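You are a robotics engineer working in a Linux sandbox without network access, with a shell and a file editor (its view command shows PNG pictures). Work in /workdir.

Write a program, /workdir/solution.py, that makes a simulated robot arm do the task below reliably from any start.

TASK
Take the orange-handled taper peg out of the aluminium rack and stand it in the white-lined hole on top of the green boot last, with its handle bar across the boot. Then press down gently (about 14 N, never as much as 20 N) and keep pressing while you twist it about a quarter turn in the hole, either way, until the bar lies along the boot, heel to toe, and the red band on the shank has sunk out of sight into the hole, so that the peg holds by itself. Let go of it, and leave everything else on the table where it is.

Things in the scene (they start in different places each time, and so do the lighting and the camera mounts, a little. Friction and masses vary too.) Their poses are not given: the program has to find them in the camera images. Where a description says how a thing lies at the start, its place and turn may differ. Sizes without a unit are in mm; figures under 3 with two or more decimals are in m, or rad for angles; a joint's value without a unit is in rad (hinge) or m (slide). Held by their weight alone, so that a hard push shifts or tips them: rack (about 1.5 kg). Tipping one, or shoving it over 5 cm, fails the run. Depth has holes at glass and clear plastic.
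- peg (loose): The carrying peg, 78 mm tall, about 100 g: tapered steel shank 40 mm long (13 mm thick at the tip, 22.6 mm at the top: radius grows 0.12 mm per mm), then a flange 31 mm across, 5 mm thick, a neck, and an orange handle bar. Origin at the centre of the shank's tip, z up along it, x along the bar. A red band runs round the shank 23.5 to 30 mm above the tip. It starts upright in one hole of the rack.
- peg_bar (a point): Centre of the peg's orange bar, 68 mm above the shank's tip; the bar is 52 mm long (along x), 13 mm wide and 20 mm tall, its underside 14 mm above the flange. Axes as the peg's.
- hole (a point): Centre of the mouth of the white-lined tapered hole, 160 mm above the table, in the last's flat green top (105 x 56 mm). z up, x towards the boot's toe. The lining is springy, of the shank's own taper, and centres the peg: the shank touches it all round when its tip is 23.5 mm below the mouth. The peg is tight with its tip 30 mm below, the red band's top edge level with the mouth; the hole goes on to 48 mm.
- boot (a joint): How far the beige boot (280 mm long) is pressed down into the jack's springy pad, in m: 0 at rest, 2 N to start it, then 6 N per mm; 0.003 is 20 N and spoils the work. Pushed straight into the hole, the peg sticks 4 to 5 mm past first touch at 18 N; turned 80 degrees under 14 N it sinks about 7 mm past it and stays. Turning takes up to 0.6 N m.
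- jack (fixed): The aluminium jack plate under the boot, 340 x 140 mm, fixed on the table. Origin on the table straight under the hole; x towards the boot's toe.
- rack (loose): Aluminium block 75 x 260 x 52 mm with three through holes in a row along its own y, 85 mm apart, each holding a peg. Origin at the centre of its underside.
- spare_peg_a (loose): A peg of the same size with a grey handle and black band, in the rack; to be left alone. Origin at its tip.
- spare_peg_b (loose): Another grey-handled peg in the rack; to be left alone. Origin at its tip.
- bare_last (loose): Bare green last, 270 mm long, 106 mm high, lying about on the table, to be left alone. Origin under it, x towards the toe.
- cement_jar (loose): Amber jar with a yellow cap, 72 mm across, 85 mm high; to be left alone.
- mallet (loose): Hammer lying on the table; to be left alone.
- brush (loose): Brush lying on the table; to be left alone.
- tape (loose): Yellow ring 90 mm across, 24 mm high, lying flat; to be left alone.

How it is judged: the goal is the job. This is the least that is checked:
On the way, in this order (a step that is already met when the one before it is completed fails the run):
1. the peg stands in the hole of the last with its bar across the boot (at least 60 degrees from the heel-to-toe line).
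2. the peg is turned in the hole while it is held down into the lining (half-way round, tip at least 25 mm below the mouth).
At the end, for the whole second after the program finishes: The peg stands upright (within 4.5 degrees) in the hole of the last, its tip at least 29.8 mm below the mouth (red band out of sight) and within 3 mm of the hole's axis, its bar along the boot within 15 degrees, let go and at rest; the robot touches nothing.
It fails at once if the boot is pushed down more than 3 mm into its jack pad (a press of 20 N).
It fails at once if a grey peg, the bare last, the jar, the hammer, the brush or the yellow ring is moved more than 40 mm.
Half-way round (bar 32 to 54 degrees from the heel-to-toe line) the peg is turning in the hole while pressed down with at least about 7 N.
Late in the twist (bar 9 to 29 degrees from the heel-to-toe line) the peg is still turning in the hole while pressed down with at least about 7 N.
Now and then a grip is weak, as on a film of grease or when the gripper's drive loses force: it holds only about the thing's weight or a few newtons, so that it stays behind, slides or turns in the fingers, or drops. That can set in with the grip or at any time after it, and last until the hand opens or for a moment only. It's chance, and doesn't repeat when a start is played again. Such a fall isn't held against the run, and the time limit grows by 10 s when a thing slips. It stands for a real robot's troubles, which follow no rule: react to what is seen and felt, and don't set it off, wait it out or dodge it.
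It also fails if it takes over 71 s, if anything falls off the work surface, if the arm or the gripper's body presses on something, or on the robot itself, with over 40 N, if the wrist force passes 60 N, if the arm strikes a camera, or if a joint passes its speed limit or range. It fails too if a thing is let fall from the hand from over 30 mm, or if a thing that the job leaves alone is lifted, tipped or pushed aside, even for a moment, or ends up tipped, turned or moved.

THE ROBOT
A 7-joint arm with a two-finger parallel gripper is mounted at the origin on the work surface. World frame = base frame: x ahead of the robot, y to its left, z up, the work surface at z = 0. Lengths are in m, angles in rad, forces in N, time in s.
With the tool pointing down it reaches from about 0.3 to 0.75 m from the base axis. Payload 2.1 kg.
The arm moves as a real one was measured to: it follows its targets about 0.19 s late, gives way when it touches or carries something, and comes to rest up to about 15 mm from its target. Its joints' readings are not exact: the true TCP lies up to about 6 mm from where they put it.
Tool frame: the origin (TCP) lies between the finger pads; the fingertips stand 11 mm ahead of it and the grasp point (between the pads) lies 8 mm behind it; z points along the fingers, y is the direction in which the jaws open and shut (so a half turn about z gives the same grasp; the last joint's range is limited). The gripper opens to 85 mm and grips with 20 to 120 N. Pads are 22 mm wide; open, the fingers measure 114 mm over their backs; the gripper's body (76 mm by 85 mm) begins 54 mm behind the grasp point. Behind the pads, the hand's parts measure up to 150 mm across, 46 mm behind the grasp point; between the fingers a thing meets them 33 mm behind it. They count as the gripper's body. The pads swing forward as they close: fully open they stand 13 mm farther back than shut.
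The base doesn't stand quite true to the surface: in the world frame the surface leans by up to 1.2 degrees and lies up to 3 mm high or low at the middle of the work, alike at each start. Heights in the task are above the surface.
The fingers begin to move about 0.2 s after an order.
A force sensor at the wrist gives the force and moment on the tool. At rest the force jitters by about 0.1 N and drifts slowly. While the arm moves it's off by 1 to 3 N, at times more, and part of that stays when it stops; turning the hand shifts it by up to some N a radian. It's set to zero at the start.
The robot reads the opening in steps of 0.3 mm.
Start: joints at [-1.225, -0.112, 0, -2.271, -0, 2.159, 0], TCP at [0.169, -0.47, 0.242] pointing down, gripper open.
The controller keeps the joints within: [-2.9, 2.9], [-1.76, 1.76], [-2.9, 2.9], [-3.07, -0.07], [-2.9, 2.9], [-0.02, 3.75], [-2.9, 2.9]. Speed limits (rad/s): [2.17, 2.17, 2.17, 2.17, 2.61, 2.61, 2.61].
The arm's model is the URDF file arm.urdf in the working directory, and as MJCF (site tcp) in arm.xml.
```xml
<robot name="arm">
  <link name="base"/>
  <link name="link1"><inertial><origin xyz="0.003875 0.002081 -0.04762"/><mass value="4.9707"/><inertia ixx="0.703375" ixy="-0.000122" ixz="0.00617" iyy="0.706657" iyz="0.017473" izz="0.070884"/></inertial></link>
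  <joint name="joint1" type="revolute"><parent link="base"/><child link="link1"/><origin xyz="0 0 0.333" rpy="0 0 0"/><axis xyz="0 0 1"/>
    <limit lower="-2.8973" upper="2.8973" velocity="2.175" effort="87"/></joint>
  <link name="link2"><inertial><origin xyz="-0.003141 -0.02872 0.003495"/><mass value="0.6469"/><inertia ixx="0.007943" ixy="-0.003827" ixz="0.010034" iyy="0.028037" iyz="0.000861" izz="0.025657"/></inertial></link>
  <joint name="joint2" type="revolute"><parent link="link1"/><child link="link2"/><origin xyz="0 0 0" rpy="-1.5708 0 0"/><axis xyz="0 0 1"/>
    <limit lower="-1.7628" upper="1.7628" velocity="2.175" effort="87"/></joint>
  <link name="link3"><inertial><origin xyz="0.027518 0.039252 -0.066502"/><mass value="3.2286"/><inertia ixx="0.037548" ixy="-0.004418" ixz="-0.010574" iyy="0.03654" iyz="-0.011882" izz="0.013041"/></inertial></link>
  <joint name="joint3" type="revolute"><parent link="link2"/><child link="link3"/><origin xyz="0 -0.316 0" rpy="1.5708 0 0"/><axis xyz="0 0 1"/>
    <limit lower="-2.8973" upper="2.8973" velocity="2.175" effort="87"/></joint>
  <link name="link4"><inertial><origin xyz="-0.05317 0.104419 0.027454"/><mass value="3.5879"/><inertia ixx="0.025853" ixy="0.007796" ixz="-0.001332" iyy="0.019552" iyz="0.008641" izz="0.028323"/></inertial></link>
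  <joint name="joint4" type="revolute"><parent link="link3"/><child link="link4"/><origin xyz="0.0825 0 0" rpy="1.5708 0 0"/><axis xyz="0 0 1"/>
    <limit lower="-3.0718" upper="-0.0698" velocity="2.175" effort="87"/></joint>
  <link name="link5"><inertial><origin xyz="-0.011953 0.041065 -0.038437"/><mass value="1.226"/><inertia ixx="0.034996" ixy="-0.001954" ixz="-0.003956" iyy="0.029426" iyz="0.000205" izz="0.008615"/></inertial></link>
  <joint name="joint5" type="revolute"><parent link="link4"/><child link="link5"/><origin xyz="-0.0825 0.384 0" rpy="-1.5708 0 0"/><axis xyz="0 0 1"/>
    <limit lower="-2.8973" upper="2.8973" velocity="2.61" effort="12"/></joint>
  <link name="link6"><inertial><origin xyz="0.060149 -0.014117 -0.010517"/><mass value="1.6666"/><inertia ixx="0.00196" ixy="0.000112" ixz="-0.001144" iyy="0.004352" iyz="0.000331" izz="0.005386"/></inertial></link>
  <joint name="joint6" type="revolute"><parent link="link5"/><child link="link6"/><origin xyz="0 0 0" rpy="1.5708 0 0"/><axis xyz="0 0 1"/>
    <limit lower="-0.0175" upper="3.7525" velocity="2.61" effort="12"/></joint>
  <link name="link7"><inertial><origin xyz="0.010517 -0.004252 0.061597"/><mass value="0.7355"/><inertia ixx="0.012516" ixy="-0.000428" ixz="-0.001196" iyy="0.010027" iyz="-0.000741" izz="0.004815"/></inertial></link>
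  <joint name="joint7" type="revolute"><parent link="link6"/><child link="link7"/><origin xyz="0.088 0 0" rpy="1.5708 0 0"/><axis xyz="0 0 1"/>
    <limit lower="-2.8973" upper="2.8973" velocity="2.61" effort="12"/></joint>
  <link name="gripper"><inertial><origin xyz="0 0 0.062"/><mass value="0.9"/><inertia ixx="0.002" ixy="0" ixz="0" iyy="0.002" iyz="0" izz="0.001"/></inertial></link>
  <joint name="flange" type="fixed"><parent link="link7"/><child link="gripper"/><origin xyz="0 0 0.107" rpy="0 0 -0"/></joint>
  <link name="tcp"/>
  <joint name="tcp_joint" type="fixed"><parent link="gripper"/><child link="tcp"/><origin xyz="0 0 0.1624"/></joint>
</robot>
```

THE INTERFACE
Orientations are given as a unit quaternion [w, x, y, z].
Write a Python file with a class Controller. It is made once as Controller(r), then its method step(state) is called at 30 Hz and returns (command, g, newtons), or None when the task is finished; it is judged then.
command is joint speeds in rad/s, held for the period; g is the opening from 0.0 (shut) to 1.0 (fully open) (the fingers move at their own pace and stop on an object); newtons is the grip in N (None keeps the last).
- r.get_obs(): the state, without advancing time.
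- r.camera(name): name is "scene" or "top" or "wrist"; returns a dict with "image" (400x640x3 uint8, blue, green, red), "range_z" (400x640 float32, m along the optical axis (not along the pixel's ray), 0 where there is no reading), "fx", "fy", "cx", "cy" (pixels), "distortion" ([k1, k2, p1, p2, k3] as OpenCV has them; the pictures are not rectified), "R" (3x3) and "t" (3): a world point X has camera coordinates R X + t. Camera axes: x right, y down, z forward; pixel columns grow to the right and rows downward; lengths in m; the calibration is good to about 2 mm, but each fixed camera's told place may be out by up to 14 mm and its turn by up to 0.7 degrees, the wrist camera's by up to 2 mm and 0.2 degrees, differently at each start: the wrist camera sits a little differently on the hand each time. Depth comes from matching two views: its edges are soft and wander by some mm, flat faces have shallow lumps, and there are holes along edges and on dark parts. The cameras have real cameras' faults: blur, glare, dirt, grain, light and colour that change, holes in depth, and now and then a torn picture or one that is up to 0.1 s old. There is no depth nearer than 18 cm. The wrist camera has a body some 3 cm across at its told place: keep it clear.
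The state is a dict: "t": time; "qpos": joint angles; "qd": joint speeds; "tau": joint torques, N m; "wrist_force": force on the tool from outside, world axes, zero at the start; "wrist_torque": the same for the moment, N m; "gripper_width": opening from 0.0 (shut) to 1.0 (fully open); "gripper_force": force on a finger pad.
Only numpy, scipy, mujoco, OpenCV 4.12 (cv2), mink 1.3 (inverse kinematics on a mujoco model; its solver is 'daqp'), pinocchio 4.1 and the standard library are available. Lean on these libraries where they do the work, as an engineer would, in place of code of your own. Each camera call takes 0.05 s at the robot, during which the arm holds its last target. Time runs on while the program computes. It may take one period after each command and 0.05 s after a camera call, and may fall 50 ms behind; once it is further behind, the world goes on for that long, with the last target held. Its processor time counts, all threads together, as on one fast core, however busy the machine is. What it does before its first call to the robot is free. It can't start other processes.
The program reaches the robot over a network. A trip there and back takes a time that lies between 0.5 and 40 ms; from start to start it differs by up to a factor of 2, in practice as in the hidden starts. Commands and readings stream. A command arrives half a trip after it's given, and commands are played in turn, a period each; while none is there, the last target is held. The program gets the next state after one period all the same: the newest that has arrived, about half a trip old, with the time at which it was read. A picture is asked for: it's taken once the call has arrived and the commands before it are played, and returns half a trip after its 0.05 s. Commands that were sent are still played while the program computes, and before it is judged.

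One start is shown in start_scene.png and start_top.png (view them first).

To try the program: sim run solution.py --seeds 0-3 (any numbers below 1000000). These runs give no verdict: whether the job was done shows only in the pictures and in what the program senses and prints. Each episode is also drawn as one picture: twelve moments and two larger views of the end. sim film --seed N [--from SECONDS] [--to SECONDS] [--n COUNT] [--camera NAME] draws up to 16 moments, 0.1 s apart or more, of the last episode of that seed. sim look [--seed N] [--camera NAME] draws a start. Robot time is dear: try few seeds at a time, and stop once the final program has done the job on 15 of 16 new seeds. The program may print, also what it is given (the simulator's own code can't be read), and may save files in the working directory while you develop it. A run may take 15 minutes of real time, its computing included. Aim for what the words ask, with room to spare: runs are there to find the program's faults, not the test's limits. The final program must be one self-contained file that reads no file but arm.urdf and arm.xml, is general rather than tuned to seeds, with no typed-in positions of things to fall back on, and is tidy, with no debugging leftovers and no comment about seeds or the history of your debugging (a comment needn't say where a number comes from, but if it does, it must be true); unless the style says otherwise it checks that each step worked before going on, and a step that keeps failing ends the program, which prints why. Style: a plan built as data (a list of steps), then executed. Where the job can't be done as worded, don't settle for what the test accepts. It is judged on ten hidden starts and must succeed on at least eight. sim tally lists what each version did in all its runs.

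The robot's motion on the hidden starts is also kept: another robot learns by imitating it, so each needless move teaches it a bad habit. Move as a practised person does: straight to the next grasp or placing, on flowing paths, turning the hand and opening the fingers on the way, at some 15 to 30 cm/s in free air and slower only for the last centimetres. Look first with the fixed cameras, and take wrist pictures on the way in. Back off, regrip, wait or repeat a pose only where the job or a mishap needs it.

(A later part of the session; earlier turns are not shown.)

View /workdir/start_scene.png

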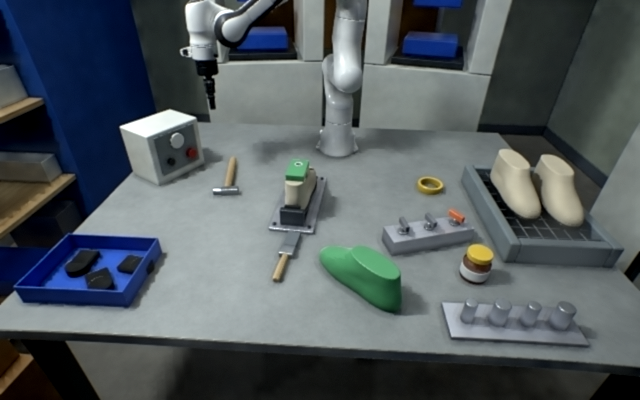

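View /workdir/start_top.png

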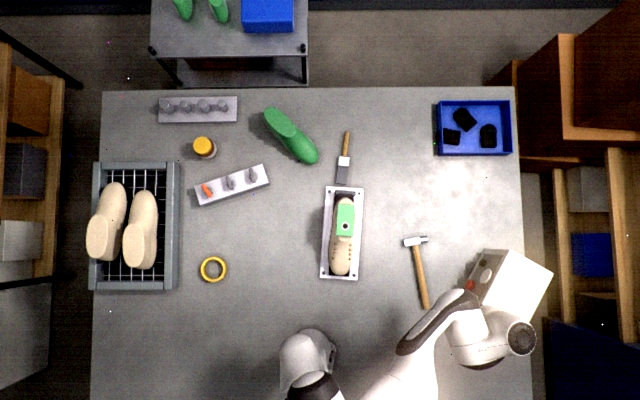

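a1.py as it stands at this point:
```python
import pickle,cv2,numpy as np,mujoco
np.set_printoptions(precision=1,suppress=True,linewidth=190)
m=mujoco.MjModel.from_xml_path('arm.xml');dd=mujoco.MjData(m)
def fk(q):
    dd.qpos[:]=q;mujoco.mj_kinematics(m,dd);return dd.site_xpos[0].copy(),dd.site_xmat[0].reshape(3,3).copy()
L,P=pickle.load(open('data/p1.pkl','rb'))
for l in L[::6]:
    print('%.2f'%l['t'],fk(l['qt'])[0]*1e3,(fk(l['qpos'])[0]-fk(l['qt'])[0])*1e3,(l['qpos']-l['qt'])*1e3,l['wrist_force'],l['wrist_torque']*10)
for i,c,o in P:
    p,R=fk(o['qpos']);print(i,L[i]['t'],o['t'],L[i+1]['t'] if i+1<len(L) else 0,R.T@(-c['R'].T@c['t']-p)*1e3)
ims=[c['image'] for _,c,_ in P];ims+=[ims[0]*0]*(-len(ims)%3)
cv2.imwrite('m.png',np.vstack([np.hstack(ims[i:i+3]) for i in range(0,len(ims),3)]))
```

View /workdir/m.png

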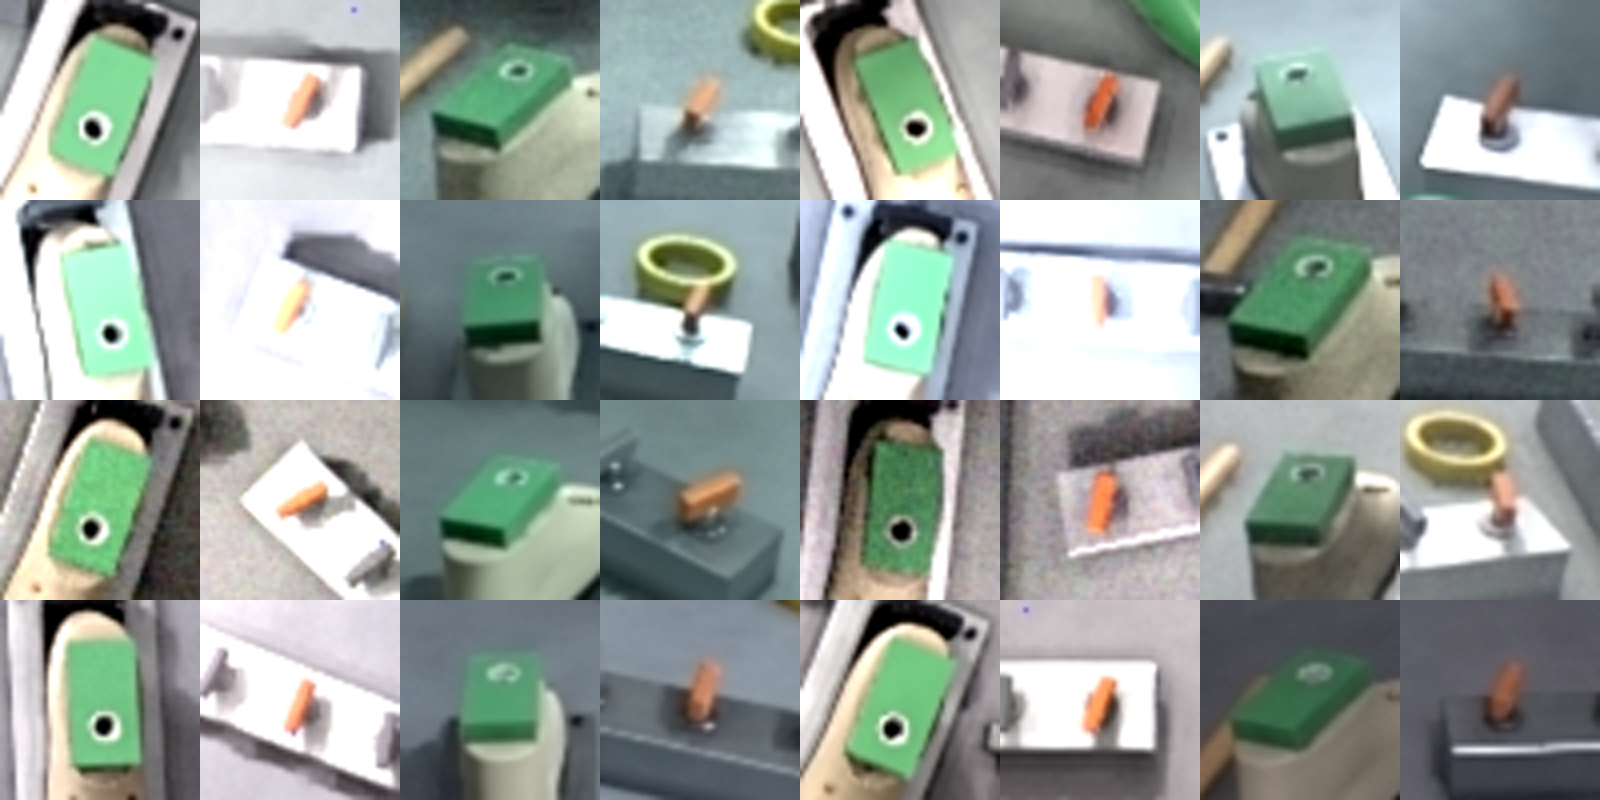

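```bash
cd /workdir; sed -i 's/^for l in L\[::6\]/for l in []/; s/^for i,c,o in P:/for i,c,o in []:/' a1.py; python a1.py; cat > a2.py <<'E'
exec(open('a1.py').read())
t=np.array([l['t'] for l in L]);q=np.array([l['qpos'] for l in L]);qt=np.array([l['qt'] for l in L]);qd=np.array([l['qd'] for l in L]);tau=np.array([l['tau'] for l in L])
np.set_printoptions(precision=3)
for j in range(7):
    mv=abs(qd[:,j])>.03;mv[0]=False
    if mv.sum()<10: continue
    e=(np.roll(qt,1,0)-q)[:,j];A=np.c_[qd[:,j],np.sign(qd[:,j]),np.ones(len(t)),np.gradient(qd[:,j],t)]
    x=np.linalg.lstsq(A[mv],e[mv],rcond=None)[0];print(j,x,np.std((A@x-e)[mv]))
B=[]
for l in L:
    dd.qpos[:]=l['qpos'];mujoco.mj_forward(m,dd);B.append(dd.qfrc_bias.copy())
B=np.array(B)
for i in range(0,len(L),15):print('%.1f'%t[i],(tau-B)[i],(qt-q)[i],L[i]['gripper_width'])
E
python a2.py
```

View /workdir/m.png

```text
0 [0.187 0.011 0.004 0.011] 0.00697474284097005
1 [ 0.25   0.01  -0.01   0.027] 0.012249167334351975
3 [ 0.236  0.012 -0.007  0.017] 0.012151248434275005
5 [ 0.157  0.025 -0.004  0.013] 0.007387213202875979
6 [0.194 0.016 0.001 0.01 ] 0.00848647411290344
0.0 [-0.088  0.428 -0.083 -0.18   0.004 -0.068 -0.03 ] [ 0.001  0.001 -0.001  0.002 -0.    -0.002 -0.   ] 0.9985011709601873
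0.5 [ 0.739 -0.365  0.395 -1.458  0.058 -0.378 -0.04 ] [ 0.025 -0.038 -0.002 -0.043 -0.     0.003  0.005] 0.9985011709601873
1.0 [ 1.244 -1.545  0.76  -1.531  0.247 -0.14   0.339] [ 0.095 -0.137 -0.005 -0.136 -0.     0.014  0.043] 0.9985011709601873
1.6 [ 2.198 -1.041  1.144 -1.514  0.384 -0.557  0.351] [ 0.205 -0.134 -0.013 -0.115 -0.    -0.004  0.114] 0.9985011709601873
2.2 [-3.474  0.312 -2.523 -0.881  0.307  0.133  0.306] [ 0.185  0.033 -0.018  0.016 -0.     0.022  0.105] 0.9985011709601873
2.7 [ 0.715  0.718 -0.499  0.642  0.298  0.597  0.338] [ 0.129  0.153 -0.018  0.13  -0.     0.016  0.051] 0.9985011709601873
3.3 [ 0.574  0.247 -0.811  0.204  0.201  0.151  0.333] [ 0.062  0.096 -0.017  0.102  0.    -0.008  0.019] 0.9985011709601873
3.8 [ 0.25   0.159 -1.08   0.046  0.139 -0.53   0.285] [ 0.022  0.021 -0.015  0.029 -0.    -0.017  0.015] 0.9985011709601873
4.3 [ 0.619  0.503 -0.722  0.224  0.121 -0.592  0.263] [ 0.017  0.008 -0.013  0.014 -0.    -0.018  0.015] 0.9985011709601873
4.8 [ 0.613  0.494 -0.752  0.242  0.125 -0.586  0.272] [ 0.017  0.008 -0.013  0.014 -0.    -0.018  0.015] 0.9985011709601873
5.4 [ 0.587  2.098 -0.77  -1.738  0.103  0.341  0.271] [ 0.017  0.042 -0.013 -0.02  -0.     0.057  0.015] 0.9985011709601873
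5.9 [ 0.589 -0.839 -0.758 -0.489  0.106  0.616  0.26 ] [ 0.017  0.02  -0.013 -0.018  0.     0.048  0.015] 0.9985011709601873
6.4 [ 0.578 -0.158 -0.727 -0.739  0.087  0.547  0.26 ] [ 0.017 -0.007 -0.013 -0.014 -0.     0.021  0.015] 0.9985011709601873
6.9 [ 0.608 -0.164 -0.742 -0.745  0.104  0.536  0.269] [ 0.017 -0.007 -0.013 -0.014  0.     0.021  0.015] 0.9985011709601873
7.4 [ 0.65  -4.253 -0.677  1.873  0.111 -0.94   0.248] [ 0.017 -0.085 -0.013  0.026 -0.    -0.107  0.015] 0.9985011709601873
7.9 [ 0.599  1.403 -0.736 -1.615  0.132 -1.161  0.26 ] [ 0.017 -0.033 -0.013  0.025 -0.    -0.07   0.015] 0.9985011709601873
8.4 [-0.097  0.131 -1.1   -0.853  0.132 -1.053  0.362] [ 0.002 -0.011 -0.012 -0.009 -0.    -0.021  0.03 ] 0.9985011709601873
8.9 [-2.413 -2.348 -2.148 -1.355 -0.019 -0.852  0.442] [-0.094 -0.074  0.003 -0.073 -0.    -0.008  0.099] 0.9985011709601873
9.4 [-1.633 -1.13  -1.514 -1.226 -0.053 -0.6    0.435] [-0.147 -0.034  0.011 -0.032 -0.    -0.005  0.143] 0.9985011709601873
10.0 [ 0.01   0.965  0.219  0.355  0.101 -0.276  0.45 ] [-0.085  0.052  0.013  0.061 -0.    -0.016  0.107] 0.9985011709601873
10.6 [-0.384  0.229  0.406  0.353  0.115 -0.811  0.359] [-0.024  0.024  0.013  0.036 -0.    -0.028  0.042] 0.9985011709601873
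11.1 [-1.117  0.563  0.012  0.463  0.116 -0.915  0.345] [-0.013  0.008  0.012  0.019 -0.    -0.028  0.016] 0.9985011709601873
11.6 [-1.105  0.58  -0.002  0.464  0.1   -0.899  0.348] [-0.013  0.008  0.012  0.019 -0.    -0.028  0.015] 0.9985011709601873
12.2 [-1.097  0.922 -0.011  0.087  0.081 -0.84   0.346] [-0.013  0.012  0.012  0.01  -0.    -0.015  0.015] 0.8562997658079626
12.7 [-1.14   1.257 -0.035 -1.708  0.117  0.658  0.329] [-0.013  0.018  0.012 -0.04  -0.     0.066  0.015] 0.15147540983606558
13.2 [-1.177  0.083 -0.059 -0.773  0.156  0.702  0.346] [-0.013  0.003  0.012 -0.025 -0.     0.042  0.015] 0.15147540983606558
13.7 [-1.185  0.42  -0.059 -1.03   0.152  0.657  0.332] [-0.013 -0.006  0.012 -0.017 -0.     0.027  0.015] 0.15147540983606558
14.2 [-1.18   0.449 -0.071 -1.013  0.127  0.657  0.345] [-0.013 -0.006  0.012 -0.017 -0.     0.027  0.015] 0.15147540983606558
14.7 [-1.052  0.414  0.09  -1.022  0.062  0.667  0.085] [-0.013 -0.006  0.012 -0.017 -0.     0.027 -0.015] 0.15147540983606558
15.2 [-1.011  0.424 -0.004 -1.046 -0.148  0.657 -0.428] [-0.013 -0.006  0.01  -0.017 -0.     0.027 -0.185] 0.15147540983606558
15.7 [-1.039  0.488 -0.041 -1.11  -0.125  0.607 -0.427] [-0.013 -0.006  0.01  -0.017 -0.     0.026 -0.277] 0.15147540983606558
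16.2 [-1.08   0.508 -0.087 -1.153 -0.096  0.508 -0.347] [-0.013 -0.006  0.01  -0.017 -0.     0.024 -0.217] 0.15147540983606558
16.7 [-1.097  0.522 -0.087 -1.168 -0.083  0.513 -0.286] [-0.013 -0.006  0.01  -0.017 -0.     0.024 -0.067] 0.15147540983606558
17.2 [-1.052  0.536 -0.048 -1.167 -0.098  0.503 -0.342] [-0.013 -0.006  0.01  -0.017 -0.     0.024 -0.015] 0.15147540983606558
17.7 [-1.065  0.543 -0.056 -1.16  -0.117  0.506 -0.34 ] [-0.013 -0.006  0.01  -0.017 -0.     0.024 -0.014] 0.15147540983606558
18.3 [-0.947  0.619  0.03  -1.031 -0.115  0.52  -0.353] [-0.011 -0.     0.01  -0.01   0.     0.022 -0.013] 0.15147540983606558
18.8 [-0.539  0.923 -0.017  0.352 -0.065  0.523 -0.221] [-0.006  0.017  0.007  0.014 -0.     0.012 -0.007] 0.15147540983606558
19.3 [-0.464  0.86  -0.003  0.257 -0.081  0.463 -0.202] [-0.005  0.01   0.005  0.007 -0.     0.012 -0.007] 0.15147540983606558
19.8 [-0.726  0.697 -0.205 -0.113 -0.069  0.419 -0.236] [-0.008  0.     0.005 -0.005 -0.     0.015 -0.009] 0.15147540983606558
20.3 [-1.29  -0.045 -0.61  -1.41  -0.12   0.284 -0.326] [-0.012 -0.015  0.005 -0.026 -0.     0.019 -0.014] 0.15147540983606558
20.8 [-1.245 -0.229 -0.577 -1.321 -0.119  0.331 -0.322] [-0.01  -0.015  0.005 -0.024 -0.     0.019 -0.014] 0.15147540983606558
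21.3 [-0.276 -0.516  0.137 -1.384 -0.065  0.347 -0.25 ] [-0.001 -0.022  0.005 -0.032 -0.     0.021 -0.005] 0.15147540983606558
21.8 [-0.    -1.219 -0.087 -1.277  0.047  0.452 -0.014] [ 0.004 -0.027 -0.    -0.034 -0.     0.023  0.002] 0.15147540983606558
22.3 [ 0.077 -1.155 -0.055 -1.344  0.027  0.439 -0.02 ] [ 0.003 -0.026 -0.    -0.033 -0.     0.023  0.002] 0.15147540983606558
22.8 [-1.425 -0.931 -1.179 -0.921 -0.056  0.508 -0.12 ] [-0.009 -0.018 -0.    -0.023 -0.     0.02  -0.01 ] 0.15147540983606558
23.3 [-1.11  -0.724 -0.933 -0.571 -0.122  0.511 -0.323] [-0.006 -0.015 -0.    -0.019 -0.     0.019 -0.014] 0.15147540983606558
23.8 [-1.201 -0.756 -0.996 -0.525 -0.105  0.517 -0.309] [-0.006 -0.016 -0.    -0.018 -0.     0.016 -0.014] 0.15147540983606558
24.3 [-1.191 -1.295 -0.992  0.176 -0.109  0.069 -0.299] [-0.006 -0.021 -0.    -0.008 -0.    -0.003 -0.014] 0.15147540983606558
24.8 [-1.179 -1.042 -0.962  0.046 -0.113 -0.18  -0.289] [-0.006 -0.014 -0.    -0.007 -0.    -0.006 -0.014] 0.15147540983606558
25.3 [-1.173 -0.843 -0.967 -0.133 -0.136 -0.144 -0.317] [-0.006 -0.011 -0.    -0.009 -0.    -0.001 -0.014] 0.15147540983606558
25.8 [-1.19   1.009 -0.981 -1.449 -0.125  0.137 -0.314] [-0.006 -0.002 -0.    -0.018 -0.     0.018 -0.014] 0.15147540983606558
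26.3 [-1.187  0.839 -0.995 -1.287 -0.132  0.289 -0.315] [-0.006 -0.003 -0.    -0.015 -0.     0.019 -0.014] 0.15147540983606558
```

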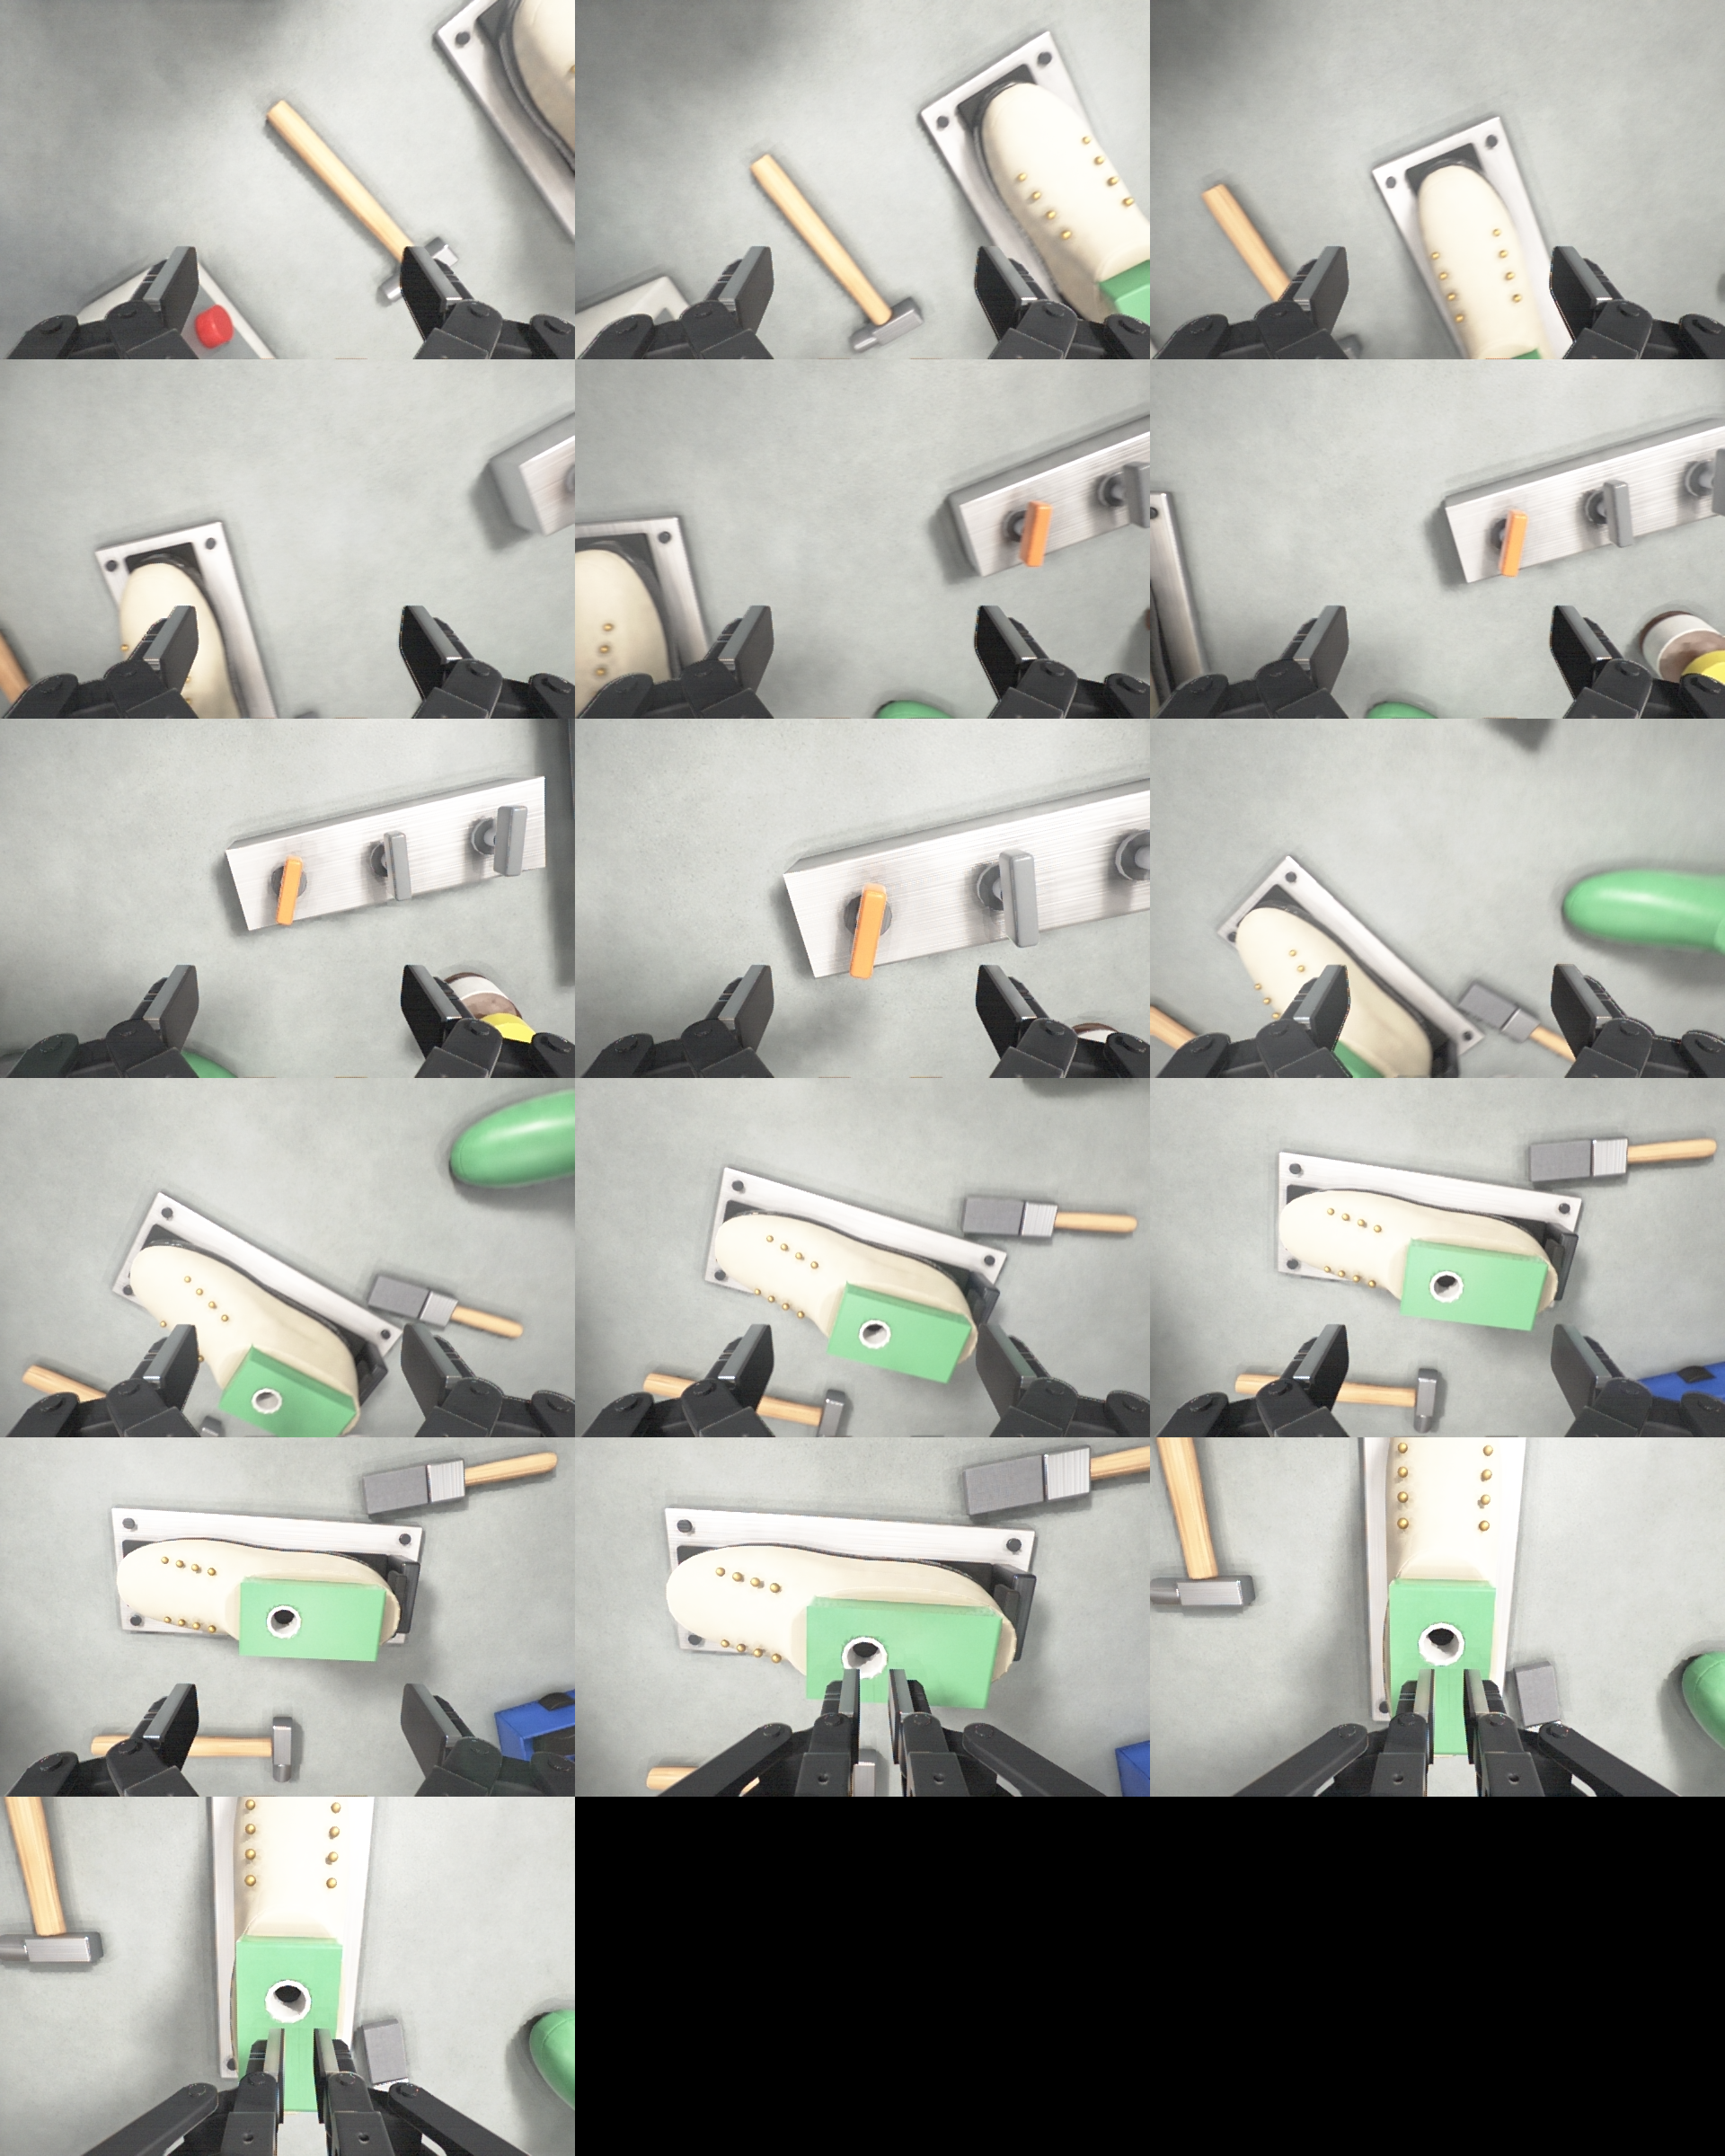

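```bash
cd /workdir; cat > a3.py <<'E'
exec(open('a1.py').read())
t=np.array([l['t'] for l in L]);q=np.array([l['qpos'] for l in L]);qt=np.array([l['qt'] for l in L]);qd=np.array([l['qd'] for l in L]);tau=np.array([l['tau'] for l in L])
np.set_printoptions(precision=3)
for lag in (1,2,3):
  A=[];b=[]
  for i in range(5,len(L)):
    if t[i]-t[i-4]>.14: continue
    dd.qpos[:]=q[i];mujoco.mj_forward(m,dd);Jp=np.zeros((3,7));Jr=Jp.copy();mujoco.mj_jacSite(m,dd,Jp,Jr,0)
    Jf=Jp.copy();mujoco.mj_jacBody(m,dd,Jf,None,m.body('gripper').id)
    e=qt[i-lag]-q[i];v=qd[i]
    A.append(np.c_[np.diag(e),Jp.T@Jp@e,Jf.T@Jf@e,Jr.T@Jr@e,-np.diag(v),-Jp.T@Jp@v,-Jf.T@Jf@v,-Jr.T@Jr@v,np.eye(7)]);b.append(tau[i]-dd.qfrc_bias)
  A=np.vstack(A);b=np.hstack(b);x=np.linalg.lstsq(A,b,rcond=None)[0];print(lag,x[:10],x[10:20],x[20:],(A@x-b).reshape(-1,7).std(0),sep='\n')
for j in range(7):
    r=[]
    for i in range(1,len(L)-1):
        dd.qpos[:]=q[i];dd.qvel[:]=qd[i];dd.qacc[:]=(qd[i+1]-qd[i-1])/(t[i+1]-t[i-1]);mujoco.mj_inverse(m,dd);r.append(tau[i,j]-dd.qfrc_inverse[j])
    r=np.array(r);v=qd[1:-1,j]
    print(j,[ '%.2f'%np.median(r[(v>a)&(v<b)]) if ((v>a)&(v<b)).any() else '-' for a,b in[(-3,-.2),(-.2,-.03),(-.03,-.004),(.004,.03),(.03,.2),(.2,3)]])
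print(q[130:140]*1e3)
E
python a3.py
```

```text
1
[ 41.553  24.946  48.802  22.189 356.54   25.906  14.27   -2.33  249.913   5.349]
[ 9.322  6.236 10.108  5.915 14.847  3.416  2.656 -3.338 36.194  1.055]
[-0.395  0.217 -0.414 -0.307  0.015 -0.081 -0.028]
[0.2   0.261 0.135 0.212 0.075 0.151 0.089]
2
[ 40.411  26.454  51.572  23.849 263.899  26.108  12.578  -2.557 333.953  10.32 ]
[ 7.443  6.816  8.533  5.964  5.664  2.816  1.942 -1.424 38.441  1.697]
[-0.368  0.261 -0.388 -0.266  0.007 -0.085 -0.036]
[0.107 0.155 0.083 0.119 0.039 0.071 0.044]
3
[ 37.226  29.586  53.364  24.312 117.15   25.179  10.05    9.675 403.089  14.868]
[ 5.204  7.632  2.31   5.635 -5.327  1.92   1.211  2.325 32.99   1.941]
[-0.349  0.31  -0.361 -0.235  0.    -0.076 -0.04 ]
[0.07  0.078 0.064 0.046 0.013 0.018 0.015]
0 ['-1.31', '-1.26', '-1.28', '0.19', '0.62', '0.70']
1 ['-0.98', '-1.48', '-1.18', '0.86', '0.66', '0.53']
2 ['-', '-0.85', '-0.84', '0.02', '-0.43', '-']
3 ['-1.26', '-1.29', '-1.35', '0.26', '0.36', '0.33']
4 ['-', '-', '-', '-', '-', '-']
5 ['-1.01', '-1.03', '-1.03', '0.53', '0.59', '0.56']
6 ['-0.39', '-0.34', '-0.34', '0.33', '0.35', '0.37']
[[  384.111    15.864    12.918 -2185.65      0.001  2212.74    686.555]
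 [  384.111    15.866    12.932 -2185.634    -0.003  2212.75    686.548]
 [  384.108    15.863    12.916 -2185.659     0.004  2212.742   686.555]
 [  384.115    15.86     12.925 -2185.651     0.003  2212.738   686.559]
 [  384.106    15.855    12.93  -2185.648     0.001  2212.745   686.565]
 [  384.118    15.864    12.924 -2185.654    -0.004  2212.732   686.564]
 [  384.124    15.857    12.922 -2185.638     0.002  2212.725   686.548]
 [  384.106    15.853    12.934 -2185.647    -0.002  2212.733   686.554]
 [  384.106    15.864    12.925 -2185.64     -0.     2212.742   686.552]
 [  384.111    15.868    12.933 -2185.654     0.007  2212.73    686.563]]
```

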